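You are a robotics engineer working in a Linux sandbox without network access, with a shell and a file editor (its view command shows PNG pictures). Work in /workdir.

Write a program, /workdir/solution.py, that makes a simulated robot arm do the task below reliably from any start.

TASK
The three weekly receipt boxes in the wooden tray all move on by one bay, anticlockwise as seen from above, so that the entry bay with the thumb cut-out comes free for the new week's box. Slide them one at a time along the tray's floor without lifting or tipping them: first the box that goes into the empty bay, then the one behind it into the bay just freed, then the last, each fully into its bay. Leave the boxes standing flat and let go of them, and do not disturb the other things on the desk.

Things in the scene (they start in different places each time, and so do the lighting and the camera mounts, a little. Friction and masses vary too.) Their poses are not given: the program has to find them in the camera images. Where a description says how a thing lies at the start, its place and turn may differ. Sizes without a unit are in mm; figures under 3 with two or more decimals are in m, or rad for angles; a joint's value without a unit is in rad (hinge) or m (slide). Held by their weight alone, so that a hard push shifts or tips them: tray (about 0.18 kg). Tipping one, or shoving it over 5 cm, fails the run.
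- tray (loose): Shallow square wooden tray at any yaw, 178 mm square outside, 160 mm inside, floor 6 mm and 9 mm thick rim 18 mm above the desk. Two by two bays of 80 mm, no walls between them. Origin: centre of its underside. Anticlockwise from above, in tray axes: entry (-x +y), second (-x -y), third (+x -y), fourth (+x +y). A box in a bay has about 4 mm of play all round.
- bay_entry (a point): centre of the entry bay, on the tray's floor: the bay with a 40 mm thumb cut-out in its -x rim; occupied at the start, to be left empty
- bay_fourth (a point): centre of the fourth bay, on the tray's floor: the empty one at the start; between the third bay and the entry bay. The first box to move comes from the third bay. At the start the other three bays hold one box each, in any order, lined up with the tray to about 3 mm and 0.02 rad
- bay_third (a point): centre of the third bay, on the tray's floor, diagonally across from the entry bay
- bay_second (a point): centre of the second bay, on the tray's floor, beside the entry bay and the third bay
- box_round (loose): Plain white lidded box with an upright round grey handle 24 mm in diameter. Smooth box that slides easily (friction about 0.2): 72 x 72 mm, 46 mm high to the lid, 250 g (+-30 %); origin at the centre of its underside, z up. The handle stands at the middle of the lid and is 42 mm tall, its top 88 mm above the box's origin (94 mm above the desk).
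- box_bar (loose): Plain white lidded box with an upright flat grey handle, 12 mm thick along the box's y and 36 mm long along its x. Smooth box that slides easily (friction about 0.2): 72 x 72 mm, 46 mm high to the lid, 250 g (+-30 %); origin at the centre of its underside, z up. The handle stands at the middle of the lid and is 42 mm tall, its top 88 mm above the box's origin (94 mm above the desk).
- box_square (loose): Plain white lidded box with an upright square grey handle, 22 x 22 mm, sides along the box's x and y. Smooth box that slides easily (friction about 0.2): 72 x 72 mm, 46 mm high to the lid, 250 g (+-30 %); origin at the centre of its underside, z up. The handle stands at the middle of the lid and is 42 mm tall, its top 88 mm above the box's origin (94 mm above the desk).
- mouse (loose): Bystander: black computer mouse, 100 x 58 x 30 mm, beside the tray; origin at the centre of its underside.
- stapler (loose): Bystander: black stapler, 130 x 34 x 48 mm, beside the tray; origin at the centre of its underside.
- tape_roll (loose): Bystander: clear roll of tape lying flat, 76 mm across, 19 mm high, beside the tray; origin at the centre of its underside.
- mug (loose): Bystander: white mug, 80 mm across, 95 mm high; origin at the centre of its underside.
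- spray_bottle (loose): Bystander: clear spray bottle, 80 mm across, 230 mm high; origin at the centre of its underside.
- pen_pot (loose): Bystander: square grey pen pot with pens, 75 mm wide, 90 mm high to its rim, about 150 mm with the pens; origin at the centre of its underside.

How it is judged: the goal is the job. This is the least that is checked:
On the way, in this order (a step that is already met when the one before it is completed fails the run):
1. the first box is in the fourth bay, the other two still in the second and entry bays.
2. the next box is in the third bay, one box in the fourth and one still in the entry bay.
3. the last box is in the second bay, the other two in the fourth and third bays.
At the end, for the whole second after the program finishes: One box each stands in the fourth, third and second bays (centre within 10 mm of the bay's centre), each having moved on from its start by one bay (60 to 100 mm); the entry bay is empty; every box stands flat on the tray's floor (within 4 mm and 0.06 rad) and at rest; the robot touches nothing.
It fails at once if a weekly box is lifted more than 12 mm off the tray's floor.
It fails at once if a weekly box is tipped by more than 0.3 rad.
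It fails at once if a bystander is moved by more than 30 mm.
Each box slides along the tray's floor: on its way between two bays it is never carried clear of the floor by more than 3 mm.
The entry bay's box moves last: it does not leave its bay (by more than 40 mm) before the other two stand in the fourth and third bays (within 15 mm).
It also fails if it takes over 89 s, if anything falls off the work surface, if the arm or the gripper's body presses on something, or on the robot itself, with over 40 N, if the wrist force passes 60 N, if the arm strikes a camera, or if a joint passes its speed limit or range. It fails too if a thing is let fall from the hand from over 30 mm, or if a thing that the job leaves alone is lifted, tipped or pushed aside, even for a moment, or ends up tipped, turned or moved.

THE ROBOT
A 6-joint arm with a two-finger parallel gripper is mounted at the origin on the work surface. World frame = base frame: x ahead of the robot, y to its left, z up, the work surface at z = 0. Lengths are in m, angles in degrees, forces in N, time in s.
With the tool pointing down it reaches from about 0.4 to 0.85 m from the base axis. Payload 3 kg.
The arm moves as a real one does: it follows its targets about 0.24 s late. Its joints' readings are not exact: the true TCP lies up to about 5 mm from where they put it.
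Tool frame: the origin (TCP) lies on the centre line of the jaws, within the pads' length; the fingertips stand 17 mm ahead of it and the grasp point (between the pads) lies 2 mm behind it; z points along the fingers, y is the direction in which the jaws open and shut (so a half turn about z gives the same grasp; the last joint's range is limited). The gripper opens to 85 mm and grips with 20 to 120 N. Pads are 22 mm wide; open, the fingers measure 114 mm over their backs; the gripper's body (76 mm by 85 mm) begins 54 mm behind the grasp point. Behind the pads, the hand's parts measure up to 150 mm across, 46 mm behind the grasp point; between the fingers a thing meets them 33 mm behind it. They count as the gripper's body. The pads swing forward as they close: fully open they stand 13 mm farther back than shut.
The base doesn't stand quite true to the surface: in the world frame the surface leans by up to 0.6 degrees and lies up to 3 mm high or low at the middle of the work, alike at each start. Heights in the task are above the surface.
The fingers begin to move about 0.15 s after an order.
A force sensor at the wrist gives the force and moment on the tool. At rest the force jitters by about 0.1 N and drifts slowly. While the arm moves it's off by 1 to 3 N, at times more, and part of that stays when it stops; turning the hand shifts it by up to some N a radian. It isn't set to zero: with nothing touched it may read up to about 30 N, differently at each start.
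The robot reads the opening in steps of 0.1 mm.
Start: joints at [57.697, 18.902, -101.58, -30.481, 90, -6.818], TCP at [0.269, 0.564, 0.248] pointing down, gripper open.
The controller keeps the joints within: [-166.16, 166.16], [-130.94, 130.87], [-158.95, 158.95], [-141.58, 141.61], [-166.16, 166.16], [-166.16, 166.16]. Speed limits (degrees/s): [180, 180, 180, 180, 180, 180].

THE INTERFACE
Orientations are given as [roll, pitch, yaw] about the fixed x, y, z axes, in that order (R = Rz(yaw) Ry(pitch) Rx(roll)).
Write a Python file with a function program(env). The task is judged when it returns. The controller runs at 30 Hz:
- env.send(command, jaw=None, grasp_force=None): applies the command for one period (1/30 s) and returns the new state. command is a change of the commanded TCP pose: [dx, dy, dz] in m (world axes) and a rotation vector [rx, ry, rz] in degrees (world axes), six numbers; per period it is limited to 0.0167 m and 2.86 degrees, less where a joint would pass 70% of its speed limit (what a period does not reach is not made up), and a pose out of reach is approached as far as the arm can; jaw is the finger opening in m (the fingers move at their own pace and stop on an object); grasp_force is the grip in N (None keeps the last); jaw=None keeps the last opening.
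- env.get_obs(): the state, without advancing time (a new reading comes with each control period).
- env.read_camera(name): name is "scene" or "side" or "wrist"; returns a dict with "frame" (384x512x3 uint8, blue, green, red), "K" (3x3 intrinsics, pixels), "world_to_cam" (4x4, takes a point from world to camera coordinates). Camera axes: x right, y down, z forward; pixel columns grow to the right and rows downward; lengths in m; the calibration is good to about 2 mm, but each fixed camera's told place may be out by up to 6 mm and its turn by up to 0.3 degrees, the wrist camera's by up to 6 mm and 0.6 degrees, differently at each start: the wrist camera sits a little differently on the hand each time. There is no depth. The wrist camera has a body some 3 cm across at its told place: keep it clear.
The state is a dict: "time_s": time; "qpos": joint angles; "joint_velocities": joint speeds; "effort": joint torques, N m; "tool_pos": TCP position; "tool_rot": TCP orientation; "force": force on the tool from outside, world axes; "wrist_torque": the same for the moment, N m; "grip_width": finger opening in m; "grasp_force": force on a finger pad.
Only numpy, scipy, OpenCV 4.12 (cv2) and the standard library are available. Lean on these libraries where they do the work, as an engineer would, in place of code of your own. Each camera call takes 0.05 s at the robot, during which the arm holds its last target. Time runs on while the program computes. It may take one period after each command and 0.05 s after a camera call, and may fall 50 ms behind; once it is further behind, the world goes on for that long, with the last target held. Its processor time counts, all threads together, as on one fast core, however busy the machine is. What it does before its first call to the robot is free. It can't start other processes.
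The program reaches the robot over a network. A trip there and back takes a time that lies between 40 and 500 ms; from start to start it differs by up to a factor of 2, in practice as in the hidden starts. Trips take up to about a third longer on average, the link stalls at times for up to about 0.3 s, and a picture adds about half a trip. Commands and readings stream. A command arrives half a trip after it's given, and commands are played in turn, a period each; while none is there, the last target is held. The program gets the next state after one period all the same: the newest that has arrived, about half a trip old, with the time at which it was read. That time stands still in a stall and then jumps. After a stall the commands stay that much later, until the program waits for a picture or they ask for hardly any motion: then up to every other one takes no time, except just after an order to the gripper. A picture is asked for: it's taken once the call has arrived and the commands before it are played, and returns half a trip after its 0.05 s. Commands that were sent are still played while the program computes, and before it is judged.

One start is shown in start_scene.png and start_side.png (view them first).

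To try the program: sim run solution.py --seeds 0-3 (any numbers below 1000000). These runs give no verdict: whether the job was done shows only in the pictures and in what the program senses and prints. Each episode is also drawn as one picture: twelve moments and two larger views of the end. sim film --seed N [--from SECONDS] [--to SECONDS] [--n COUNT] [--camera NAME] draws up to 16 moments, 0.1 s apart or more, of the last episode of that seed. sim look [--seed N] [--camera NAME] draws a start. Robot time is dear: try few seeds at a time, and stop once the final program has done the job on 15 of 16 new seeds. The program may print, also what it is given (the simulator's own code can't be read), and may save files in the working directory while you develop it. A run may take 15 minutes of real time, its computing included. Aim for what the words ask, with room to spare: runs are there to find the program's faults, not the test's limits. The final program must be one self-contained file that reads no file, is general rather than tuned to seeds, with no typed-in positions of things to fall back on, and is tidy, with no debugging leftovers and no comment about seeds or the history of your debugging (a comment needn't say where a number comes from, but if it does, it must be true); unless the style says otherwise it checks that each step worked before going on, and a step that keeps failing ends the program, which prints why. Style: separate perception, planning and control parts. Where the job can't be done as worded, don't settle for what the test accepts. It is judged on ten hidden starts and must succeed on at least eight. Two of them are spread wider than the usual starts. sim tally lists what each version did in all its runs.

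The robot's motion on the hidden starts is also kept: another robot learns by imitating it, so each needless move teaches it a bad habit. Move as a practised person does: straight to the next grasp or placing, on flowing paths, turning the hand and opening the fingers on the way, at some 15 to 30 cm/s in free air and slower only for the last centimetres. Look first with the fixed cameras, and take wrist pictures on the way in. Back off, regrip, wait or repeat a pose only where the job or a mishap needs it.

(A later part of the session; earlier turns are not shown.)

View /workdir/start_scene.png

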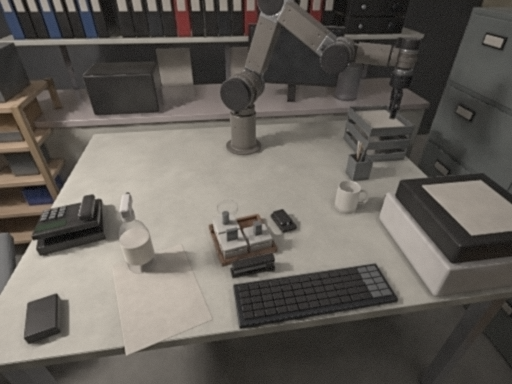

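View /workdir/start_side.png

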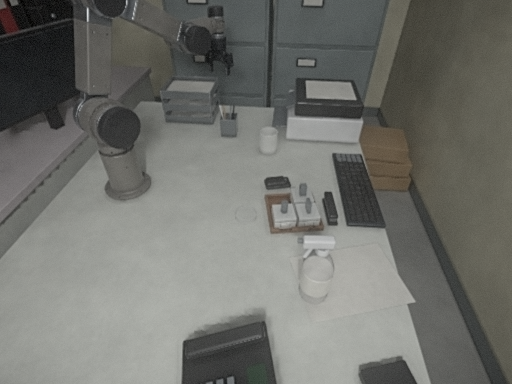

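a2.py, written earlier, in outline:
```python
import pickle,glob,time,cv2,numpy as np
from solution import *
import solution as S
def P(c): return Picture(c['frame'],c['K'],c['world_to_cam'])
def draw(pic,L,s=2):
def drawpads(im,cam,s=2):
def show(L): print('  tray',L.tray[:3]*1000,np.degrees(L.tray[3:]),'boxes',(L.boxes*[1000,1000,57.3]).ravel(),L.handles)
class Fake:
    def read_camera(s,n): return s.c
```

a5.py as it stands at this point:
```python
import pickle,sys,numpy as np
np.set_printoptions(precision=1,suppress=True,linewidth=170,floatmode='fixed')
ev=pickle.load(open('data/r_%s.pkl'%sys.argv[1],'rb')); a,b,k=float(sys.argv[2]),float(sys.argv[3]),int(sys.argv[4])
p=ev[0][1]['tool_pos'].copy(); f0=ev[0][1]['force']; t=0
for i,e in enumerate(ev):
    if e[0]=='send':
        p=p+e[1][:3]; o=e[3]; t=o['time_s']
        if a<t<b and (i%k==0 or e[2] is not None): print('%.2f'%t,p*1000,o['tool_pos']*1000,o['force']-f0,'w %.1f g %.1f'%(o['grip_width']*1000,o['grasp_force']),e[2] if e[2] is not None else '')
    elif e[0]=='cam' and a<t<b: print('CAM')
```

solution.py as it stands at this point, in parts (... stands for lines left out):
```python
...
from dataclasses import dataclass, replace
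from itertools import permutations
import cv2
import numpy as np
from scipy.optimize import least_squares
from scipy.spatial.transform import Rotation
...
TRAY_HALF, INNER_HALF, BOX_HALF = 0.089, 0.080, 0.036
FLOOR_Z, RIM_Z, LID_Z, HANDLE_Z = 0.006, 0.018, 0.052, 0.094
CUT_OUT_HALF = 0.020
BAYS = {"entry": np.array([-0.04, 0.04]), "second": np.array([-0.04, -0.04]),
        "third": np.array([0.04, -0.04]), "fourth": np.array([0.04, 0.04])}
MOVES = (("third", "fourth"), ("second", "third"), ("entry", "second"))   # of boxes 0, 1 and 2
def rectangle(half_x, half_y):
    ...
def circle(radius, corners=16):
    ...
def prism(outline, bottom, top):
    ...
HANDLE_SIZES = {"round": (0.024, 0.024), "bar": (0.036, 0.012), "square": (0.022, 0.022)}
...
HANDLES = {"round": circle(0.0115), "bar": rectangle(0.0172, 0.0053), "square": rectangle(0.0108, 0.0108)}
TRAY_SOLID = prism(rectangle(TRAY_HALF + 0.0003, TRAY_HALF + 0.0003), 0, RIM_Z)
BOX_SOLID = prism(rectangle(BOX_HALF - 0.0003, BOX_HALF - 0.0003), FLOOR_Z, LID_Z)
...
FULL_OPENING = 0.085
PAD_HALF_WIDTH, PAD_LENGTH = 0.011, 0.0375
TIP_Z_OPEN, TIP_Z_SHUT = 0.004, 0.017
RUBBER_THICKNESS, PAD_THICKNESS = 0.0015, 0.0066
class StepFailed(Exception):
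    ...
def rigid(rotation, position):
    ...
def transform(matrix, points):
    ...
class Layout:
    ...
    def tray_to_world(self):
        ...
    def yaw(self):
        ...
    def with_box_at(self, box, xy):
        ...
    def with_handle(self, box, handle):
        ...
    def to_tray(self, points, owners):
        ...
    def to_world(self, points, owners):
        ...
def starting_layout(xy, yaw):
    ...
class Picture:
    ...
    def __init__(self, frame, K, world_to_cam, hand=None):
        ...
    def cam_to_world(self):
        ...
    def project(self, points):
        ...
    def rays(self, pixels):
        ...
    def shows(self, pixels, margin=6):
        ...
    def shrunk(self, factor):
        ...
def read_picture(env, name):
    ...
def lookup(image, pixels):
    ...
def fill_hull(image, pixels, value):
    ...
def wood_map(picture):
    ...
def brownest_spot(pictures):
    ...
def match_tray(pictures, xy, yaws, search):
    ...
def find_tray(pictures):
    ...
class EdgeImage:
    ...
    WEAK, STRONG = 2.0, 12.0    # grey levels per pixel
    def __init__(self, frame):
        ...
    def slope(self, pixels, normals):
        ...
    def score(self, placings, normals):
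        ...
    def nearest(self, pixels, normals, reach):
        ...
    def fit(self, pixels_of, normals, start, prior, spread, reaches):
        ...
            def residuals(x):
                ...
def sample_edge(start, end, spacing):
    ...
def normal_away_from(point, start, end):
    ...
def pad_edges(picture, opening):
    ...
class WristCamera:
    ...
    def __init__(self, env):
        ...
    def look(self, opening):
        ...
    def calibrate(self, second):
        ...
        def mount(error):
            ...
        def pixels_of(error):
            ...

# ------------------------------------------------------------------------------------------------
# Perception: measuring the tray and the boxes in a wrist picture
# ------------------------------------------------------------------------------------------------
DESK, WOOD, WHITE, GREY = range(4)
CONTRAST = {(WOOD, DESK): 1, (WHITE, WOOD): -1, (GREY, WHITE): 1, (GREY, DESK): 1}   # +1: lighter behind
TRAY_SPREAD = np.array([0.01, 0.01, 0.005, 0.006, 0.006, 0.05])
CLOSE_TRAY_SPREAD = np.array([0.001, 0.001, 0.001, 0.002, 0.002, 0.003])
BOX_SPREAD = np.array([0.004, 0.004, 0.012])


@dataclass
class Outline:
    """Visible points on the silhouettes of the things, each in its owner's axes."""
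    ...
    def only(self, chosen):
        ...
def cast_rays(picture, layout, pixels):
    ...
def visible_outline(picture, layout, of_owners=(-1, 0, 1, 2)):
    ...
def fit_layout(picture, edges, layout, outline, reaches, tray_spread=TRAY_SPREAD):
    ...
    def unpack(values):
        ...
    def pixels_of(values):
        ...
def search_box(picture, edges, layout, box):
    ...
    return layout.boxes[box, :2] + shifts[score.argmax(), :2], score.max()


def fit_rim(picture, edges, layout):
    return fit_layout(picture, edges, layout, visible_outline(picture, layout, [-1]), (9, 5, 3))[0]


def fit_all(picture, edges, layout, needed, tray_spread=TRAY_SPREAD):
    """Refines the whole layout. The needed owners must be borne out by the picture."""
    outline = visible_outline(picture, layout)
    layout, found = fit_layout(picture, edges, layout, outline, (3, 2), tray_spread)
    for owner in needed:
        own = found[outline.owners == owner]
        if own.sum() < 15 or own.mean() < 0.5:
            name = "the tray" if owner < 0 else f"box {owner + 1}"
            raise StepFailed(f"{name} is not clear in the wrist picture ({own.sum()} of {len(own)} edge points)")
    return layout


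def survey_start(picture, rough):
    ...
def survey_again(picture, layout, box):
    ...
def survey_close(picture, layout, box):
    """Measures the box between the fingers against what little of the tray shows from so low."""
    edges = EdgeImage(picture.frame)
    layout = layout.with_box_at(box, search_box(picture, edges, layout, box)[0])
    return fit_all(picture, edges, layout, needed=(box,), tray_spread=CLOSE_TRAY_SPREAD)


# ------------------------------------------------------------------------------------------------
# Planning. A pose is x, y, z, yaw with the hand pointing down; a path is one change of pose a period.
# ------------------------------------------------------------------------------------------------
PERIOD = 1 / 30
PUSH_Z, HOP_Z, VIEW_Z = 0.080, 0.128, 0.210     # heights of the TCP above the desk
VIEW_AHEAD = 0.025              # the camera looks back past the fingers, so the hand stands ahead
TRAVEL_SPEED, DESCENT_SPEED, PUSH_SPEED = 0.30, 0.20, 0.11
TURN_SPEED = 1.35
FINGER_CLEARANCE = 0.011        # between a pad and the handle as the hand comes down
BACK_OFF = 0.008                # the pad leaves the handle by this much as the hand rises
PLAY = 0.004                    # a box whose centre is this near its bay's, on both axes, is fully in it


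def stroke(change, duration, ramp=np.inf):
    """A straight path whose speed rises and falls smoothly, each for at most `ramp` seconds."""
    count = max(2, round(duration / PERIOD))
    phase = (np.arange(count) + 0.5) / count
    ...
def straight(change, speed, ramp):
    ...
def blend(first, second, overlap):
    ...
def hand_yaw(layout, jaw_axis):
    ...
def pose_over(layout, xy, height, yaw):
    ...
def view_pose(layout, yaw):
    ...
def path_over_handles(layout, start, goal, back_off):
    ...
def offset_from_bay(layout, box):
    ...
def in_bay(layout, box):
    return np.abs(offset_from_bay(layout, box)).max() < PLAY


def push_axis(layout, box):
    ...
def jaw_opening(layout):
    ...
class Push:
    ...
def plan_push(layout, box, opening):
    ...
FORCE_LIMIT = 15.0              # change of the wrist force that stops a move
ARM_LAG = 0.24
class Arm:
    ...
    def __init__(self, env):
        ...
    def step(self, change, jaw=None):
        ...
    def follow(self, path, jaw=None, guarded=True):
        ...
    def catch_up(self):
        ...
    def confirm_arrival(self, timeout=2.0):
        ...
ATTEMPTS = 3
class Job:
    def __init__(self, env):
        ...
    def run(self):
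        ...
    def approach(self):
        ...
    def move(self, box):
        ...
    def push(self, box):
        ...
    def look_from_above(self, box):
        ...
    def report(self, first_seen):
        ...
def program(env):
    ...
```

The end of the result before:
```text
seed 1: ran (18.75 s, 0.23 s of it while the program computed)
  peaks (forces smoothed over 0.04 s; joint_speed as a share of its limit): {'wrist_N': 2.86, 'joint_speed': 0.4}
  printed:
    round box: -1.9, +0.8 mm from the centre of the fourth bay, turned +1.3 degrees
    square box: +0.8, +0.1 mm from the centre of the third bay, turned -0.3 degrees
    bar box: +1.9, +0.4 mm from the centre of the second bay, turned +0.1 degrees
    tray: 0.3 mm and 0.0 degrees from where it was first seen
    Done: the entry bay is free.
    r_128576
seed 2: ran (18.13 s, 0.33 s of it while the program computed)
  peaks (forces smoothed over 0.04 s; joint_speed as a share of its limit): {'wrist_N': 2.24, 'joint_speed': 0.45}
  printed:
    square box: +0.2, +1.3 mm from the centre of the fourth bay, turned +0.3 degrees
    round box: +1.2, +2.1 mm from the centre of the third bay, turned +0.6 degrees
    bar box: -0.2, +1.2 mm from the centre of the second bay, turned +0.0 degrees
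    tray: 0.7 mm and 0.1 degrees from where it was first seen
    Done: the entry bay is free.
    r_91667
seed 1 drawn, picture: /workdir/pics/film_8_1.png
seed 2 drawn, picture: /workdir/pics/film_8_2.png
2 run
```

```bash
cd /workdir; cat > a6.py <<'E'
# replay recorded runs through the current perception, and check real clearances
from a2 import *
import sys
ims=[]; ME=[]
for f in sys.argv[1:]:
    ev=pickle.load(open(f,'rb')); cams=[(i,e) for i,e in enumerate(ev) if e[0]=='cam']; print(f)
    e=Fake(); e.c=cams[0][1][2]; e.o=ev[cams[0][0]+1][1]; cam=WristCamera(e)
    fx=[P(c[1][2]) for c in cams[1:3]]; r,sc=match_tray(fx,brownest_spot(fx),np.radians(np.arange(0,360,5)),.08)
    e.c=cams[3][1][2]; pic=cam.look(.085); L=L0=survey_start(pic,r); show(L)
    E=cam.tool_to_cam@np.linalg.inv(cam.told_tool_to_cam); ME.append(E[:3,3]*1000); print('  mount',E[:3,3]*1000,Rotation.from_matrix(E[:3,:3]).as_rotvec(degrees=True),'rough err',(r.tray-L.tray)[[0,1,5]]*[1000,1000,57.3],'score %.2f'%sc)
    def sup(pic,L):
        o=visible_outline(pic,L); px=pic.project(L.to_world(o.points,o.owners)); d,w=EdgeImage(pic.frame).nearest(px,o.normals,2); ok=(w>0)&(abs(d)<1.2)
        return ' '.join('%d/%d'%(ok[o.owners==k].sum(),(o.owners==k).sum()) for k in (-1,0,1,2))
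    print('  support',sup(pic,L))
    im=draw(pic,L,1); row=[im]; op=jaw_opening(L)
    for b in range(3):
        plan=plan_push(L,b,op); R=L.tray_to_world[:3,:3]; ax=push_axis(L,b); fw=-np.sign(offset_from_bay(L,b)[ax])
        st=[x[3] for x in ev[cams[3+b][0]:cams[4+b][0]] if x[0]=='send']
        tp=transform(np.linalg.inv(L.tray_to_world),np.array([s['tool_pos'] for s in st])); tip=tp[:,2]-.014
        rel=tp[:,:2]-L.boxes[b,:2]; near=(np.linalg.norm(rel,axis=1)<.045)
        k=np.nonzero(near&(tip<.096))[0][0]; h=HANDLE_SIZES[L.handles[b]][ax]
        yw=(st[k]['tool_rot'][2]-np.degrees(plan.start[3]))
        prog=rel[k:,ax]*fw; m=prog>(op-h)/2; lat=(tp[k:,1-ax]-(L.boxes[b,1-ax]+(BAYS[MOVES[b][1]][1-ax]-L.boxes[b,1-ax])*np.clip((prog-(op-h)/2)/.08,0,1)))[m]
        k0=np.nonzero(tip>.096)[0][0]; lv=(tp[k0,:2]-tp[0,:2])*1000
        print('  box',b,'yaw %.0f rear gap at entry %.1f side %.1f yawerr %.1f | tip z at contact %.1f min %.1f lateral %.1f..%.1f'%(np.degrees(plan.start[3]),((op-h)/2-prog[0])*1000,rel[k,1-ax]*1000,yw,tip[k:][m][0]*1000,tip.min()*1000,lat.min()*1000,lat.max()*1000),'leave',lv,'q6 %.0f'%st[-1]['qpos'][5])
        e.c=cams[4+b][1][2]; pic=cam.look(op); tc=((plan.end[:3]-pic.hand)@R)[:2]
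        seen=survey_close(pic,L.with_box_at(b,BAYS[MOVES[b][1]]-tc),b); L=L.with_box_at(b,seen.boxes[b,:2]+tc)
        print('      to come',tc*1000,'off',offset_from_bay(L,b)*1000,'dtray',(seen.tray-L.tray)[:3]*1000,sup(pic,seen)); row.append(draw(pic,seen,1))
    e.c=cams[-1][1][2]; pic=cam.look(.085); L=survey_again(pic,L,2); print('  final',np.array([offset_from_bay(L,b) for b in range(3)]).ravel()*1000,np.degrees(L.boxes[:,2]),(L.tray-L0.tray)[:3]*1000,sup(pic,L))
    row.append(draw(pic,L,1)); ims.append(np.hstack(row))
print(np.mean(ME,0),np.std(ME,0))
cv2.imwrite('data/m.png',np.vstack(ims))
E
python a6.py data/r_128576.pkl data/r_91667.pkl; python a5.py 128576 4 12 3
```

View /workdir/data/m.png

View /workdir/pics/film_8_2.png

```text
data/r_128576.pkl
  tray [614.7   19.53  -1.73] [  0.14   0.09 159.22] boxes [ 40.1  -40.01  -0.06 -39.53 -41.3   -0.14 -40.61  41.15   0.11] ('round', 'square', 'bar')
  mount [-3.64  2.41 -1.65] [-0.06 -0.17 -0.19] rough err [ 2.1  10.77  0.78] score 0.87
  support 170/171 114/136 189/189 181/187
  box 0 yaw -21 rear gap at entry 7.0 side -6.6 yawerr -0.4 | tip z at contact 66.8 min 63.0 lateral 0.1..1.9 leave [0. 0.] q6 14
      to come [-0.    3.13] off [-1.72  0.55] dtray [ 0.1   1.06 -0.24] 39/39 76/90 55/65 31/59
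  box 1 yaw 69 rear gap at entry 10.4 side 4.7 yawerr -1.4 | tip z at contact 64.2 min 63.6 lateral -0.3..-0.0 leave [-0.54 -3.6 ] q6 -70
      to come [2.79 0.34] off [0.65 0.2 ] dtray [ 0.65 -0.17  0.03] 75/77 6/6 110/128 0/0
  box 2 yaw -21 rear gap at entry 6.0 side 3.0 yawerr 1.4 | tip z at contact 67.9 min 66.5 lateral -2.5..-0.3 leave [-5.28 -2.09] q6 18
      to come [-0.   -2.23] off [2.14 0.33] dtray [0.29 0.47 0.3 ] 61/61 4/4 3/7 104/137
  final [-1.85  0.79  0.76  0.08  1.92  0.44] [ 1.34 -0.28  0.1 ] [-0.23  0.19 -0.01] 155/157 127/148 131/139 164/189
data/r_91667.pkl
  tray [ 467.84 -135.35   -3.82] [  0.45   0.12 214.76] boxes [ 40.61 -39.29   0.54 -40.51 -39.43  -0.36 -40.24  40.9   -0.56] ('square', 'round', 'bar')
  mount [0.64 4.11 0.49] [-0.04  0.11  0.15] rough err [ 3.42 15.82  0.24] score 0.94
  support 164/166 138/143 125/145 147/153
  box 0 yaw 35 rear gap at entry 5.6 side -5.3 yawerr 0.0 | tip z at contact 68.8 min 66.5 lateral -0.6..-0.4 leave [0. 0.] q6 -66
      to come [0.17 3.98] off [-0.05 -0.32] dtray [0.78 0.14 0.38] 16/59 89/101 31/72 16/63
  box 1 yaw 125 rear gap at entry 9.0 side 4.6 yawerr -1.3 | tip z at contact 66.9 min 64.0 lateral -2.2..-0.1 leave [ 1.8  -5.59] q6 -151
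      to come [3.09 0.07] off [1.31 2.42] dtray [0.53 1.61 0.04] 76/77 0/0 94/125 0/0
  box 2 yaw 35 rear gap at entry 11.0 side 5.0 yawerr 0.8 | tip z at contact 67.3 min 63.8 lateral -0.3..0.3 leave [-4.07  1.36] q6 -53
      to come [ 0.22 -1.4 ] off [0.23 0.84] dtray [-0.06  1.23  0.62] 62/62 0/0 4/7 136/141
  final [ 0.21  1.34  1.22  2.13 -0.21  1.22] [0.27 0.59 0.05] [-0.1   0.68  0.49] 156/159 151/157 121/131 151/189
[-1.5   3.26 -0.58] [2.14 0.85 1.07]
4.04 [629.2  37.9 211.1] [530.1 181.3 222.8] [-2.9  1.4 -0.2] w 85.3 g 0.0 
4.14 [637.3  26.1 210.3] [547.4 156.7 221.6] [-2.1  1.0  1.0] w 85.3 g 0.0 
4.24 [640.1  22.0 210.0] [565.2 132.1 220.9] [-3.2 -0.5 -0.9] w 85.3 g 0.0 
CAM
5.02 [640.3  21.8 210.0] [639.4  23.4 211.3] [-4.0  0.0  0.4] w 85.3 g 0.0 0.046
5.05 [640.0  22.0 209.6] [639.6  23.1 211.2] [-4.2  0.4  0.1] w 85.3 g 0.0 
5.13 [636.4  25.7 204.1] [639.9  22.6 210.9] [-3.6  0.7  0.3] w 85.3 g 0.0 
5.23 [627.0  35.3 189.9] [640.1  22.3 210.8] [-3.8  1.1  0.3] w 85.3 g 0.0 
5.34 [613.5  48.9 170.5] [640.2  22.1 210.7] [-3.9  0.8  0.3] w 85.3 g 0.0 
5.42 [600.9  61.7 150.7] [640.3  22.1 210.6] [-3.9  0.7  0.2] w 85.3 g 0.0 
5.53 [593.4  69.3 131.0] [640.2  22.1 210.4] [-3.7  0.7  0.6] w 76.6 g 0.0 
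5.63 [591.4  71.4 111.2] [638.4  22.3 207.1] [-3.0  0.2  1.2] w 61.4 g 0.0 
5.74 [591.4  71.4  92.8] [631.1  28.6 195.3] [-4.0  1.0  0.3] w 46.6 g 0.0 
5.85 [591.4  71.4  81.4] [620.7  39.7 178.4] [-4.0  0.5  0.0] w 46.0 g 0.0 
5.93 [591.1  70.7  78.3] [612.3  48.7 163.9] [-4.1  0.9 -0.3] w 46.0 g 0.0 
6.03 [589.5  66.6  78.3] [604.4  57.3 146.4] [-4.2  0.4  1.6] w 46.0 g 0.0 
6.14 [586.4  58.2  78.3] [599.1  62.7 126.7] [-3.5  1.8  0.3] w 46.0 g 0.0 
6.22 [582.5  47.9  78.3] [596.7  64.8 112.8] [-4.5  2.1  0.4] w 46.0 g 0.0 
6.33 [578.5  37.5  78.3] [595.2  66.1  99.1] [-4.7  0.5 -1.2] w 46.0 g 0.0 
6.43 [574.6  27.1  78.3] [593.9  66.7  88.9] [-3.3  1.5  0.0] w 46.0 g 0.0 
6.53 [570.7  16.7  78.3] [592.3  66.8  84.1] [-3.2  0.1 -0.1] w 46.0 g 0.0 
6.65 [566.8   6.3  78.3] [588.9  65.8  80.9] [-3.6  0.9  0.4] w 46.0 g 0.0 
6.73 [563.0  -3.7  78.3] [586.0  60.4  78.9] [-4.0 -0.1  1.3] w 46.0 g 0.0 
6.85 [560.3 -10.8  78.3] [580.9  49.1  75.4] [-3.8  2.2 -0.7] w 46.0 g 0.4 
6.94 [559.2 -13.5  78.3] [577.6  39.4  75.5] [-4.2  1.8 -0.1] w 46.0 g 0.2 
7.03 [559.2 -13.7  78.3] [574.8  30.4  76.5] [-3.9  0.9 -0.2] w 46.0 g 0.2 
7.12 [559.2 -13.7  78.3] [571.4  19.7  77.4] [-4.4  2.3  0.6] w 46.0 g 0.2 
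7.23 [559.2 -13.7  78.3] [567.4   8.4  78.1] [-3.8  0.2 -1.4] w 46.0 g 0.2 
CAM
7.79 [559.2 -13.7  78.3] [559.3 -13.1  78.8] [-3.6  0.9 -0.1] w 46.0 g 0.2 0.046
7.88 [560.3 -10.8  80.2] [559.3 -13.3  78.8] [-3.4  1.1 -0.4] w 46.0 g 0.2 
8.00 [561.8  -6.7  90.8] [559.2 -13.4  78.8] [-3.5  1.1 -0.1] w 46.0 g 0.2 
8.09 [562.0  -6.3 108.2] [559.2 -13.4  78.8] [-3.5  1.0 -0.2] w 46.0 g 0.2 
8.19 [563.3  -5.6 122.0] [559.2 -13.5  78.8] [-3.5  1.2 -0.3] w 46.0 g 0.2 
8.29 [568.2  -3.2 126.2] [559.2 -13.5  78.9] [-4.3  1.2 -0.8] w 46.0 g 0.2 
8.38 [576.3   0.8 126.3] [560.1 -13.6  81.9] [-3.7  0.3  1.2] w 46.0 g 0.0 
8.47 [585.3   5.2 126.3] [558.6 -12.8  86.2] [-3.9  0.9 -2.0] w 46.0 g 0.0 
8.57 [594.3   9.6 126.3] [559.3 -11.3  96.2] [-4.0  0.8 -0.7] w 46.0 g 0.0 
8.65 [603.2  14.1 126.3] [560.5 -10.3 106.2] [-4.6  0.7  0.1] w 46.0 g 0.0 
8.80 [612.2  18.5 126.3] [565.2  -7.5 118.6] [-3.7 -0.3  0.2] w 46.0 g 0.0 
8.90 [621.1  22.9 126.3] [571.1  -4.6 122.9] [-4.9 -0.8 -2.1] w 46.0 g 0.0 
9.00 [630.1  27.3 126.3] [579.6  -1.1 128.5] [-3.7 -0.7 -0.3] w 46.0 g 0.0 
9.02 [639.1  31.7 126.3] [581.1  -0.5 129.0] [-3.9 -1.2 -0.8] w 46.0 g 0.0 
9.12 [648.0  36.2 126.3] [589.5   3.6 130.4] [-3.6 -0.3  0.7] w 46.0 g 0.0 
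9.28 [656.7  40.4 126.3] [603.3  10.3 131.0] [-2.6  0.3  0.3] w 46.0 g 0.0 
9.40 [662.8  43.5 125.3] [614.5  15.7 131.2] [-2.6  0.2 -1.1] w 46.0 g 0.0 
9.47 [665.2  44.6 119.2] [620.8  18.7 131.3] [-2.4 -0.6 -0.6] w 46.0 g 0.0 
9.57 [665.3  44.7 107.0] [628.8  22.6 131.4] [-1.0  1.3  1.5] w 46.0 g 0.0 
9.70 [665.3  44.7  93.0] [638.4  27.3 131.4] [-0.1 -0.7  0.9] w 46.0 g 0.0 
9.76 [665.3  44.7  82.6] [643.1  29.5 131.5] [-0.3 -0.5  1.0] w 46.0 g 0.0 
9.89 [665.1  44.8  78.6] [653.4  34.5 131.2] [ 0.0 -0.5  0.4] w 46.0 g 0.0 
9.97 [662.4  45.8  78.3] [658.2  36.8 129.5] [-0.3  0.3 -0.2] w 46.0 g 0.0 
10.07 [655.3  48.3  78.3] [660.4  38.7 122.4] [1.3 0.2 0.6] w 46.0 g 0.0 
10.18 [645.3  52.0  78.3] [662.4  40.1 111.4] [0.5 0.9 2.0] w 46.0 g 0.0 
10.29 [634.9  55.7  78.3] [663.9  41.9  98.6] [ 2.0 -0.8  0.4] w 46.0 g 0.0 
10.40 [624.5  59.5  78.3] [664.5  43.3  88.6] [ 0.7  0.2 -0.7] w 46.0 g 0.0 
10.49 [614.1  63.3  78.3] [665.3  44.4  85.2] [ 0.8  0.2 -0.5] w 46.0 g 0.0 
10.58 [603.7  67.1  78.3] [664.4  45.8  84.2] [1.4 0.8 0.6] w 46.0 g 0.0 
10.68 [593.4  70.8  78.3] [656.0  48.4  77.8] [-0.1 -1.0 -0.4] w 46.0 g 0.0 
10.79 [585.0  73.9  78.3] [646.3  51.8  76.0] [1.5 0.7 1.0] w 46.0 g 0.7 
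10.90 [580.9  75.4  78.3] [636.2  55.6  75.9] [1.4 0.5 1.4] w 46.0 g 0.4 
10.97 [580.2  75.6  78.3] [629.6  58.1  75.8] [1.2 0.4 1.8] w 46.0 g 0.4 
11.07 [580.2  75.6  78.3] [618.6  62.1  75.8] [-0.1  0.2  1.3] w 46.0 g 0.3 
11.20 [580.2  75.6  78.3] [605.7  66.7  75.7] [0.4 0.4 0.2] w 46.0 g 0.3 
CAM
11.78 [580.3  75.6  78.3] [580.8  75.7  78.6] [ 1.0  0.2 -0.8] w 46.0 g 0.3 0.046
11.84 [581.7  75.1  78.8] [580.6  75.7  78.7] [ 0.7 -0.3 -0.5] w 46.0 g 0.3 
11.97 [586.3  73.3  86.2] [580.4  75.8  78.8] [ 1.1 -0.3 -0.7] w 46.0 g 0.3
```

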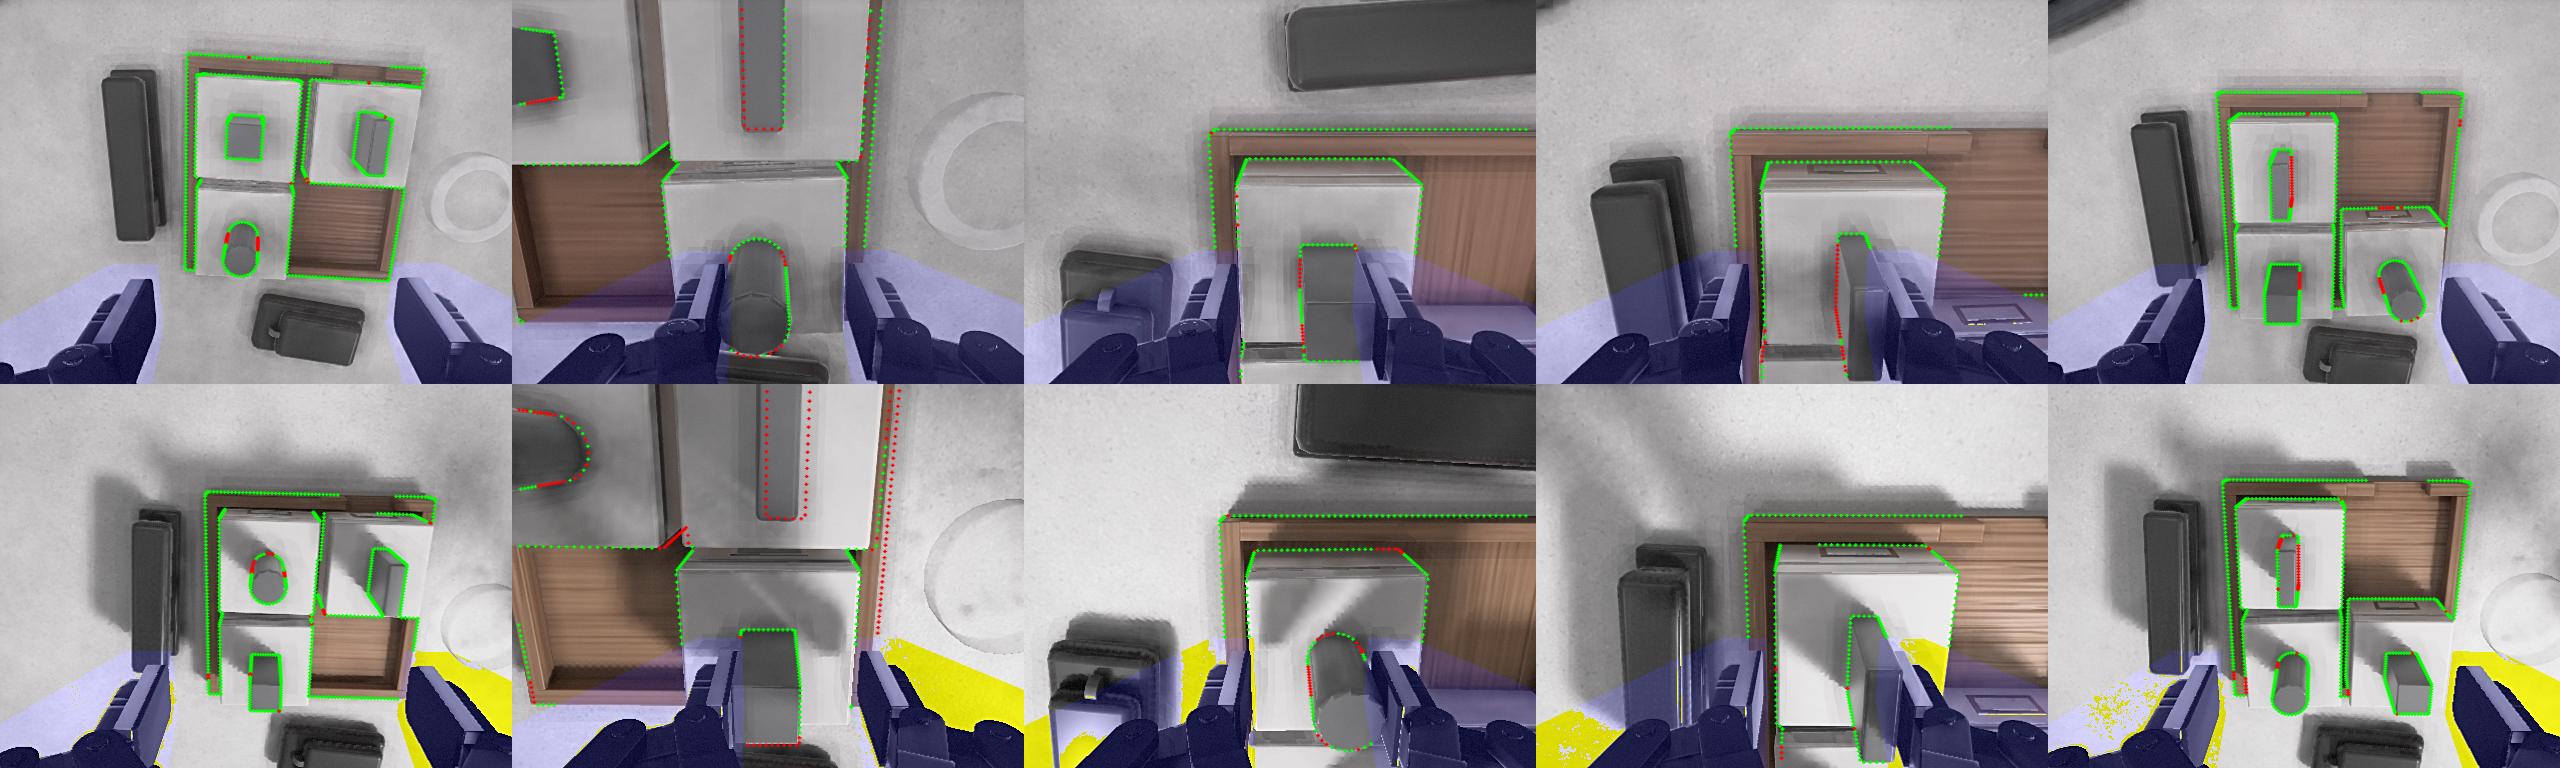

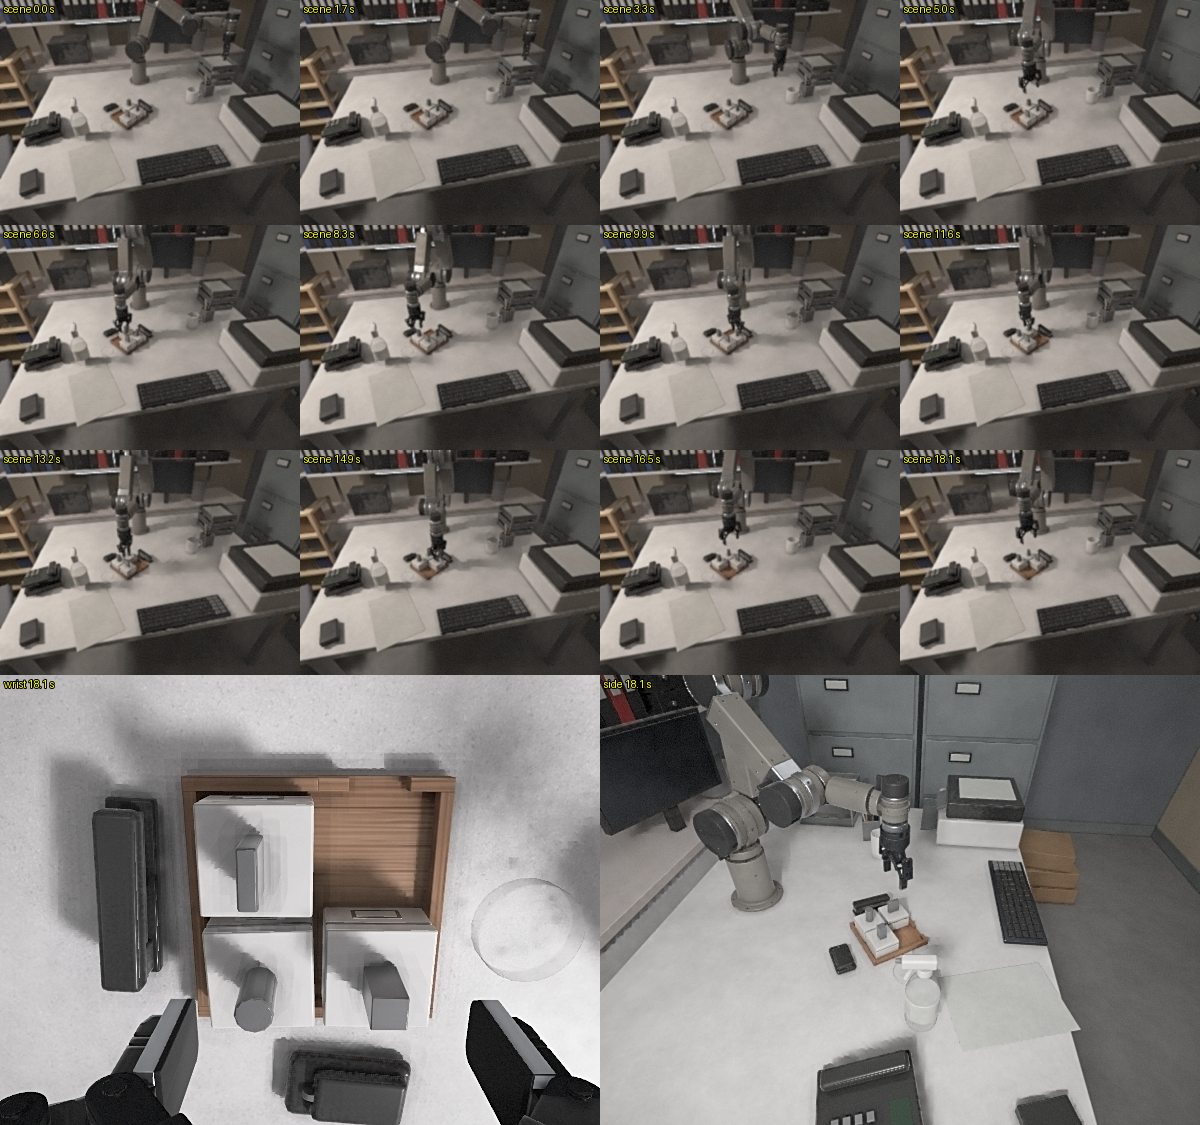

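```bash
cd /workdir; python - <<'E'
s=open('solution.py').read()
s=s.replace("0.30, 0.20, 0.11","0.30, 0.18, 0.11").replace("FINGER_CLEARANCE = 0.011 ","FINGER_CLEARANCE = 0.014 ")
s=s.replace("def fit_all(picture, edges, layout, needed, tray_spread=TRAY_SPREAD):","def fit_all(picture, edges, layout, needed, reaches=(3, 2), tray_spread=TRAY_SPREAD):").replace("outline, (3, 2), tray_spread)","outline, reaches, tray_spread)")
s=s.replace("needed=(box,), tray_spread=CLOSE","needed=(box,), reaches=(8, 4, 2), tray_spread=CLOSE").replace("[0.001, 0.001, 0.001, 0.002, 0.002, 0.003]","[0.0015, 0.0015, 0.001, 0.002, 0.002, 0.003]")
s=s.replace('''    return np.abs(offset_from_bay(layout, box)).max() < PLAY
''','''    """Outwards the rim holds a box in, so there the bound only has to catch a wrong measurement."""
    inwards = -offset_from_bay(layout, box) * np.sign(BAYS[MOVES[box][1]])
    return inwards.max() < PLAY and inwards.min() > -1.5 * PLAY
''').replace("# a box whose centre is this near its bay's, on both axes, is fully in it","# of a box in its bay, all round")
open('solution.py','w').write(s)
E
python a6.py data/r_128576.pkl data/r_91667.pkl | grep -E "come|final"
python - <<'E'
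import pickle,numpy as np
np.set_printoptions(precision=1,suppress=True)
ev=pickle.load(open('/workdir/data/r_91667.pkl','rb')); S=[e[3] for e in ev if e[0]=='send']
r=np.array([np.hypot(*s['tool_pos'][:2]) for s in S]); Q=np.array([s['qpos'] for s in S])
for i in np.argsort(r)[[0,30,60,120,200,300]]: print(r[i].round(3),S[i]['tool_pos'][2].round(3),Q[i])
print(Q.min(0),Q.max(0))
E
cat solution.py rec.py > dev.py; sim run dev.py --seeds 4-9
```

```text
      to come [-0.    6.13] off [-1.38  3.84] dtray [0.58 0.96 0.  ] 40/40 78/112 54/64 40/60
      to come [5.79 0.34] off [3.78 0.18] dtray [ 0.71 -0.16  0.16] 74/77 7/7 127/150 0/0
      to come [-0.   -5.23] off [ 2.21 -2.67] dtray [0.3  0.44 0.35] 62/62 2/3 12/12 105/143
  final [-1.93  1.03  0.91  0.12  1.92  0.47] [ 0.92 -0.3   0.11] [-0.22  0.19 -0.01] 156/158 126/147 131/140 164/189
      to come [0.17 6.98] off [0.13 4.73] dtray [-0.28  1.94  0.34] 52/56 95/118 43/65 41/62
      to come [6.09 0.07] off [4.17 2.32] dtray [ 0.6   1.56 -0.05] 76/77 6/7 115/147 0/0
      to come [ 0.22 -4.4 ] off [ 0.24 -2.15] dtray [-0.06  1.24  0.61] 62/62 0/0 8/8 137/145
  final [ 0.12  6.97  1.28  2.22 -0.21  1.32] [0.25 0.83 0.05] [-0.1   0.69  0.57] 153/158 79/149 120/131 152/189
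0.423 0.081 [ -28.1   24.9 -149.2  -84.    90.  -152.7]
0.435 0.119 [ -27.2   14.7 -145.9  -70.6   90.  -145. ]
0.439 0.221 [  -0.7   -6.1 -136.6  -40.6   90.   -43.4]
0.466 0.074 [ -20.4   28.1 -141.1  -78.8   90.  -145.4]
0.486 0.09 [ -18.7   25.8 -137.4  -73.1   90.  -142.6]
0.505 0.077 [ -31.8   29.9 -134.   -73.9   90.   -66.5]
[ -31.8   -7.4 -149.2  -85.4   90.  -152.9] [  57.7   31.3 -101.6  -30.5   90.    -6.8]
seed 4: ran (19.69 s, 0.31 s of it while the program computed)
  peaks (forces smoothed over 0.04 s; joint_speed as a share of its limit): {'wrist_N': 2.19, 'joint_speed': 0.42}
  printed:
    box 2: it is 5 mm off the third bay
    round box: -1.5, +1.1 mm from the centre of the fourth bay, turned +1.0 degrees
    square box: +1.5, +4.3 mm from the centre of the third bay, turned +0.3 degrees
    bar box: -3.7, +1.4 mm from the centre of the second bay, turned +0.2 degrees
    tray: 0.5 mm and 0.1 degrees from where it was first seen
    Stopped: a box is not fully in its bay.
    r_119522
seed 5: ran (17.71 s, 0.25 s of it while the program computed)
  peaks (forces smoothed over 0.04 s; joint_speed as a share of its limit): {'wrist_N': 1.95, 'joint_speed': 0.45}
  printed:
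    bar box: +6.1, -0.2 mm from the centre of the fourth bay, turned -0.3 degrees
    round box: +1.0, +1.9 mm from the centre of the third bay, turned +0.4 degrees
    square box: +1.4, -0.1 mm from the centre of the second bay, turned -0.1 degrees
    tray: 0.5 mm and 0.3 degrees from where it was first seen
    Stopped: a box is not fully in its bay.
    r_99867
seed 6: ran (19.75 s, 0.21 s of it while the program computed)
  peaks (forces smoothed over 0.04 s; joint_speed as a share of its limit): {'wrist_N': 2.18, 'joint_speed': 0.5}
  printed:
    square box: -1.2, +0.1 mm from the centre of the fourth bay, turned -0.0 degrees
    round box: +2.6, +1.0 mm from the centre of the third bay, turned +1.6 degrees
    bar box: +2.0, -0.1 mm from the centre of the second bay, turned +0.2 degrees
    tray: 3.0 mm and 0.0 degrees from where it was first seen
    Done: the entry bay is free.
    r_121379
seed 7: ran (17.71 s, 0.38 s of it while the program computed)
  peaks (forces smoothed over 0.04 s; joint_speed as a share of its limit): {'wrist_N': 2.46, 'joint_speed': 0.48}
  printed:
    square box: -0.5, +1.4 mm from the centre of the fourth bay, turned +0.1 degrees
    bar box: +1.5, +1.9 mm from the centre of the third bay, turned -0.0 degrees
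    round box: +0.1, +1.4 mm from the centre of the second bay, turned +2.7 degrees
    tray: 0.5 mm and 0.3 degrees from where it was first seen
    Done: the entry bay is free.
    r_106142
seed 8: ran (18.92 s, 0.26 s of it while the program computed)
  peaks (forces smoothed over 0.04 s; joint_speed as a share of its limit): {'wrist_N': 2.25, 'joint_speed': 0.49}
  printed:
    square box: +0.3, -0.1 mm from the centre of the fourth bay, turned -0.1 degrees
    round box: -1.5, +2.7 mm from the centre of the third bay, turned +1.7 degrees
    bar box: +2.3, -0.4 mm from the centre of the second bay, turned -0.3 degrees
    tray: 1.5 mm and 0.1 degrees from where it was first seen
    Done: the entry bay is free.
    r_87228
seed 9: ran (19.52 s, 0.22 s of it while the program computed)
  peaks (forces smoothed over 0.04 s; joint_speed as a share of its limit): {'wrist_N': 2.65, 'joint_speed': 0.49}
  printed:
    round box: +0.9, -0.1 mm from the centre of the fourth bay, turned -0.1 degrees
    bar box: -0.2, +1.8 mm from the centre of the third bay, turned +0.1 degrees
    square box: +2.8, -0.1 mm from the centre of the second bay, turned +0.0 degrees
    tray: 1.4 mm and 0.2 degrees from where it was first seen
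    Done: the entry bay is free.
    r_119366
seed 4 drawn, picture: /workdir/pics/film_14_4.png
seed 5 drawn, picture: /workdir/pics/film_14_5.png
seed 6 drawn, picture: /workdir/pics/film_14_6.png
seed 7 drawn, picture: /workdir/pics/film_14_7.png
seed 8 drawn, picture: /workdir/pics/film_14_8.png
seed 9 drawn, picture: /workdir/pics/film_14_9.png
6 run
```

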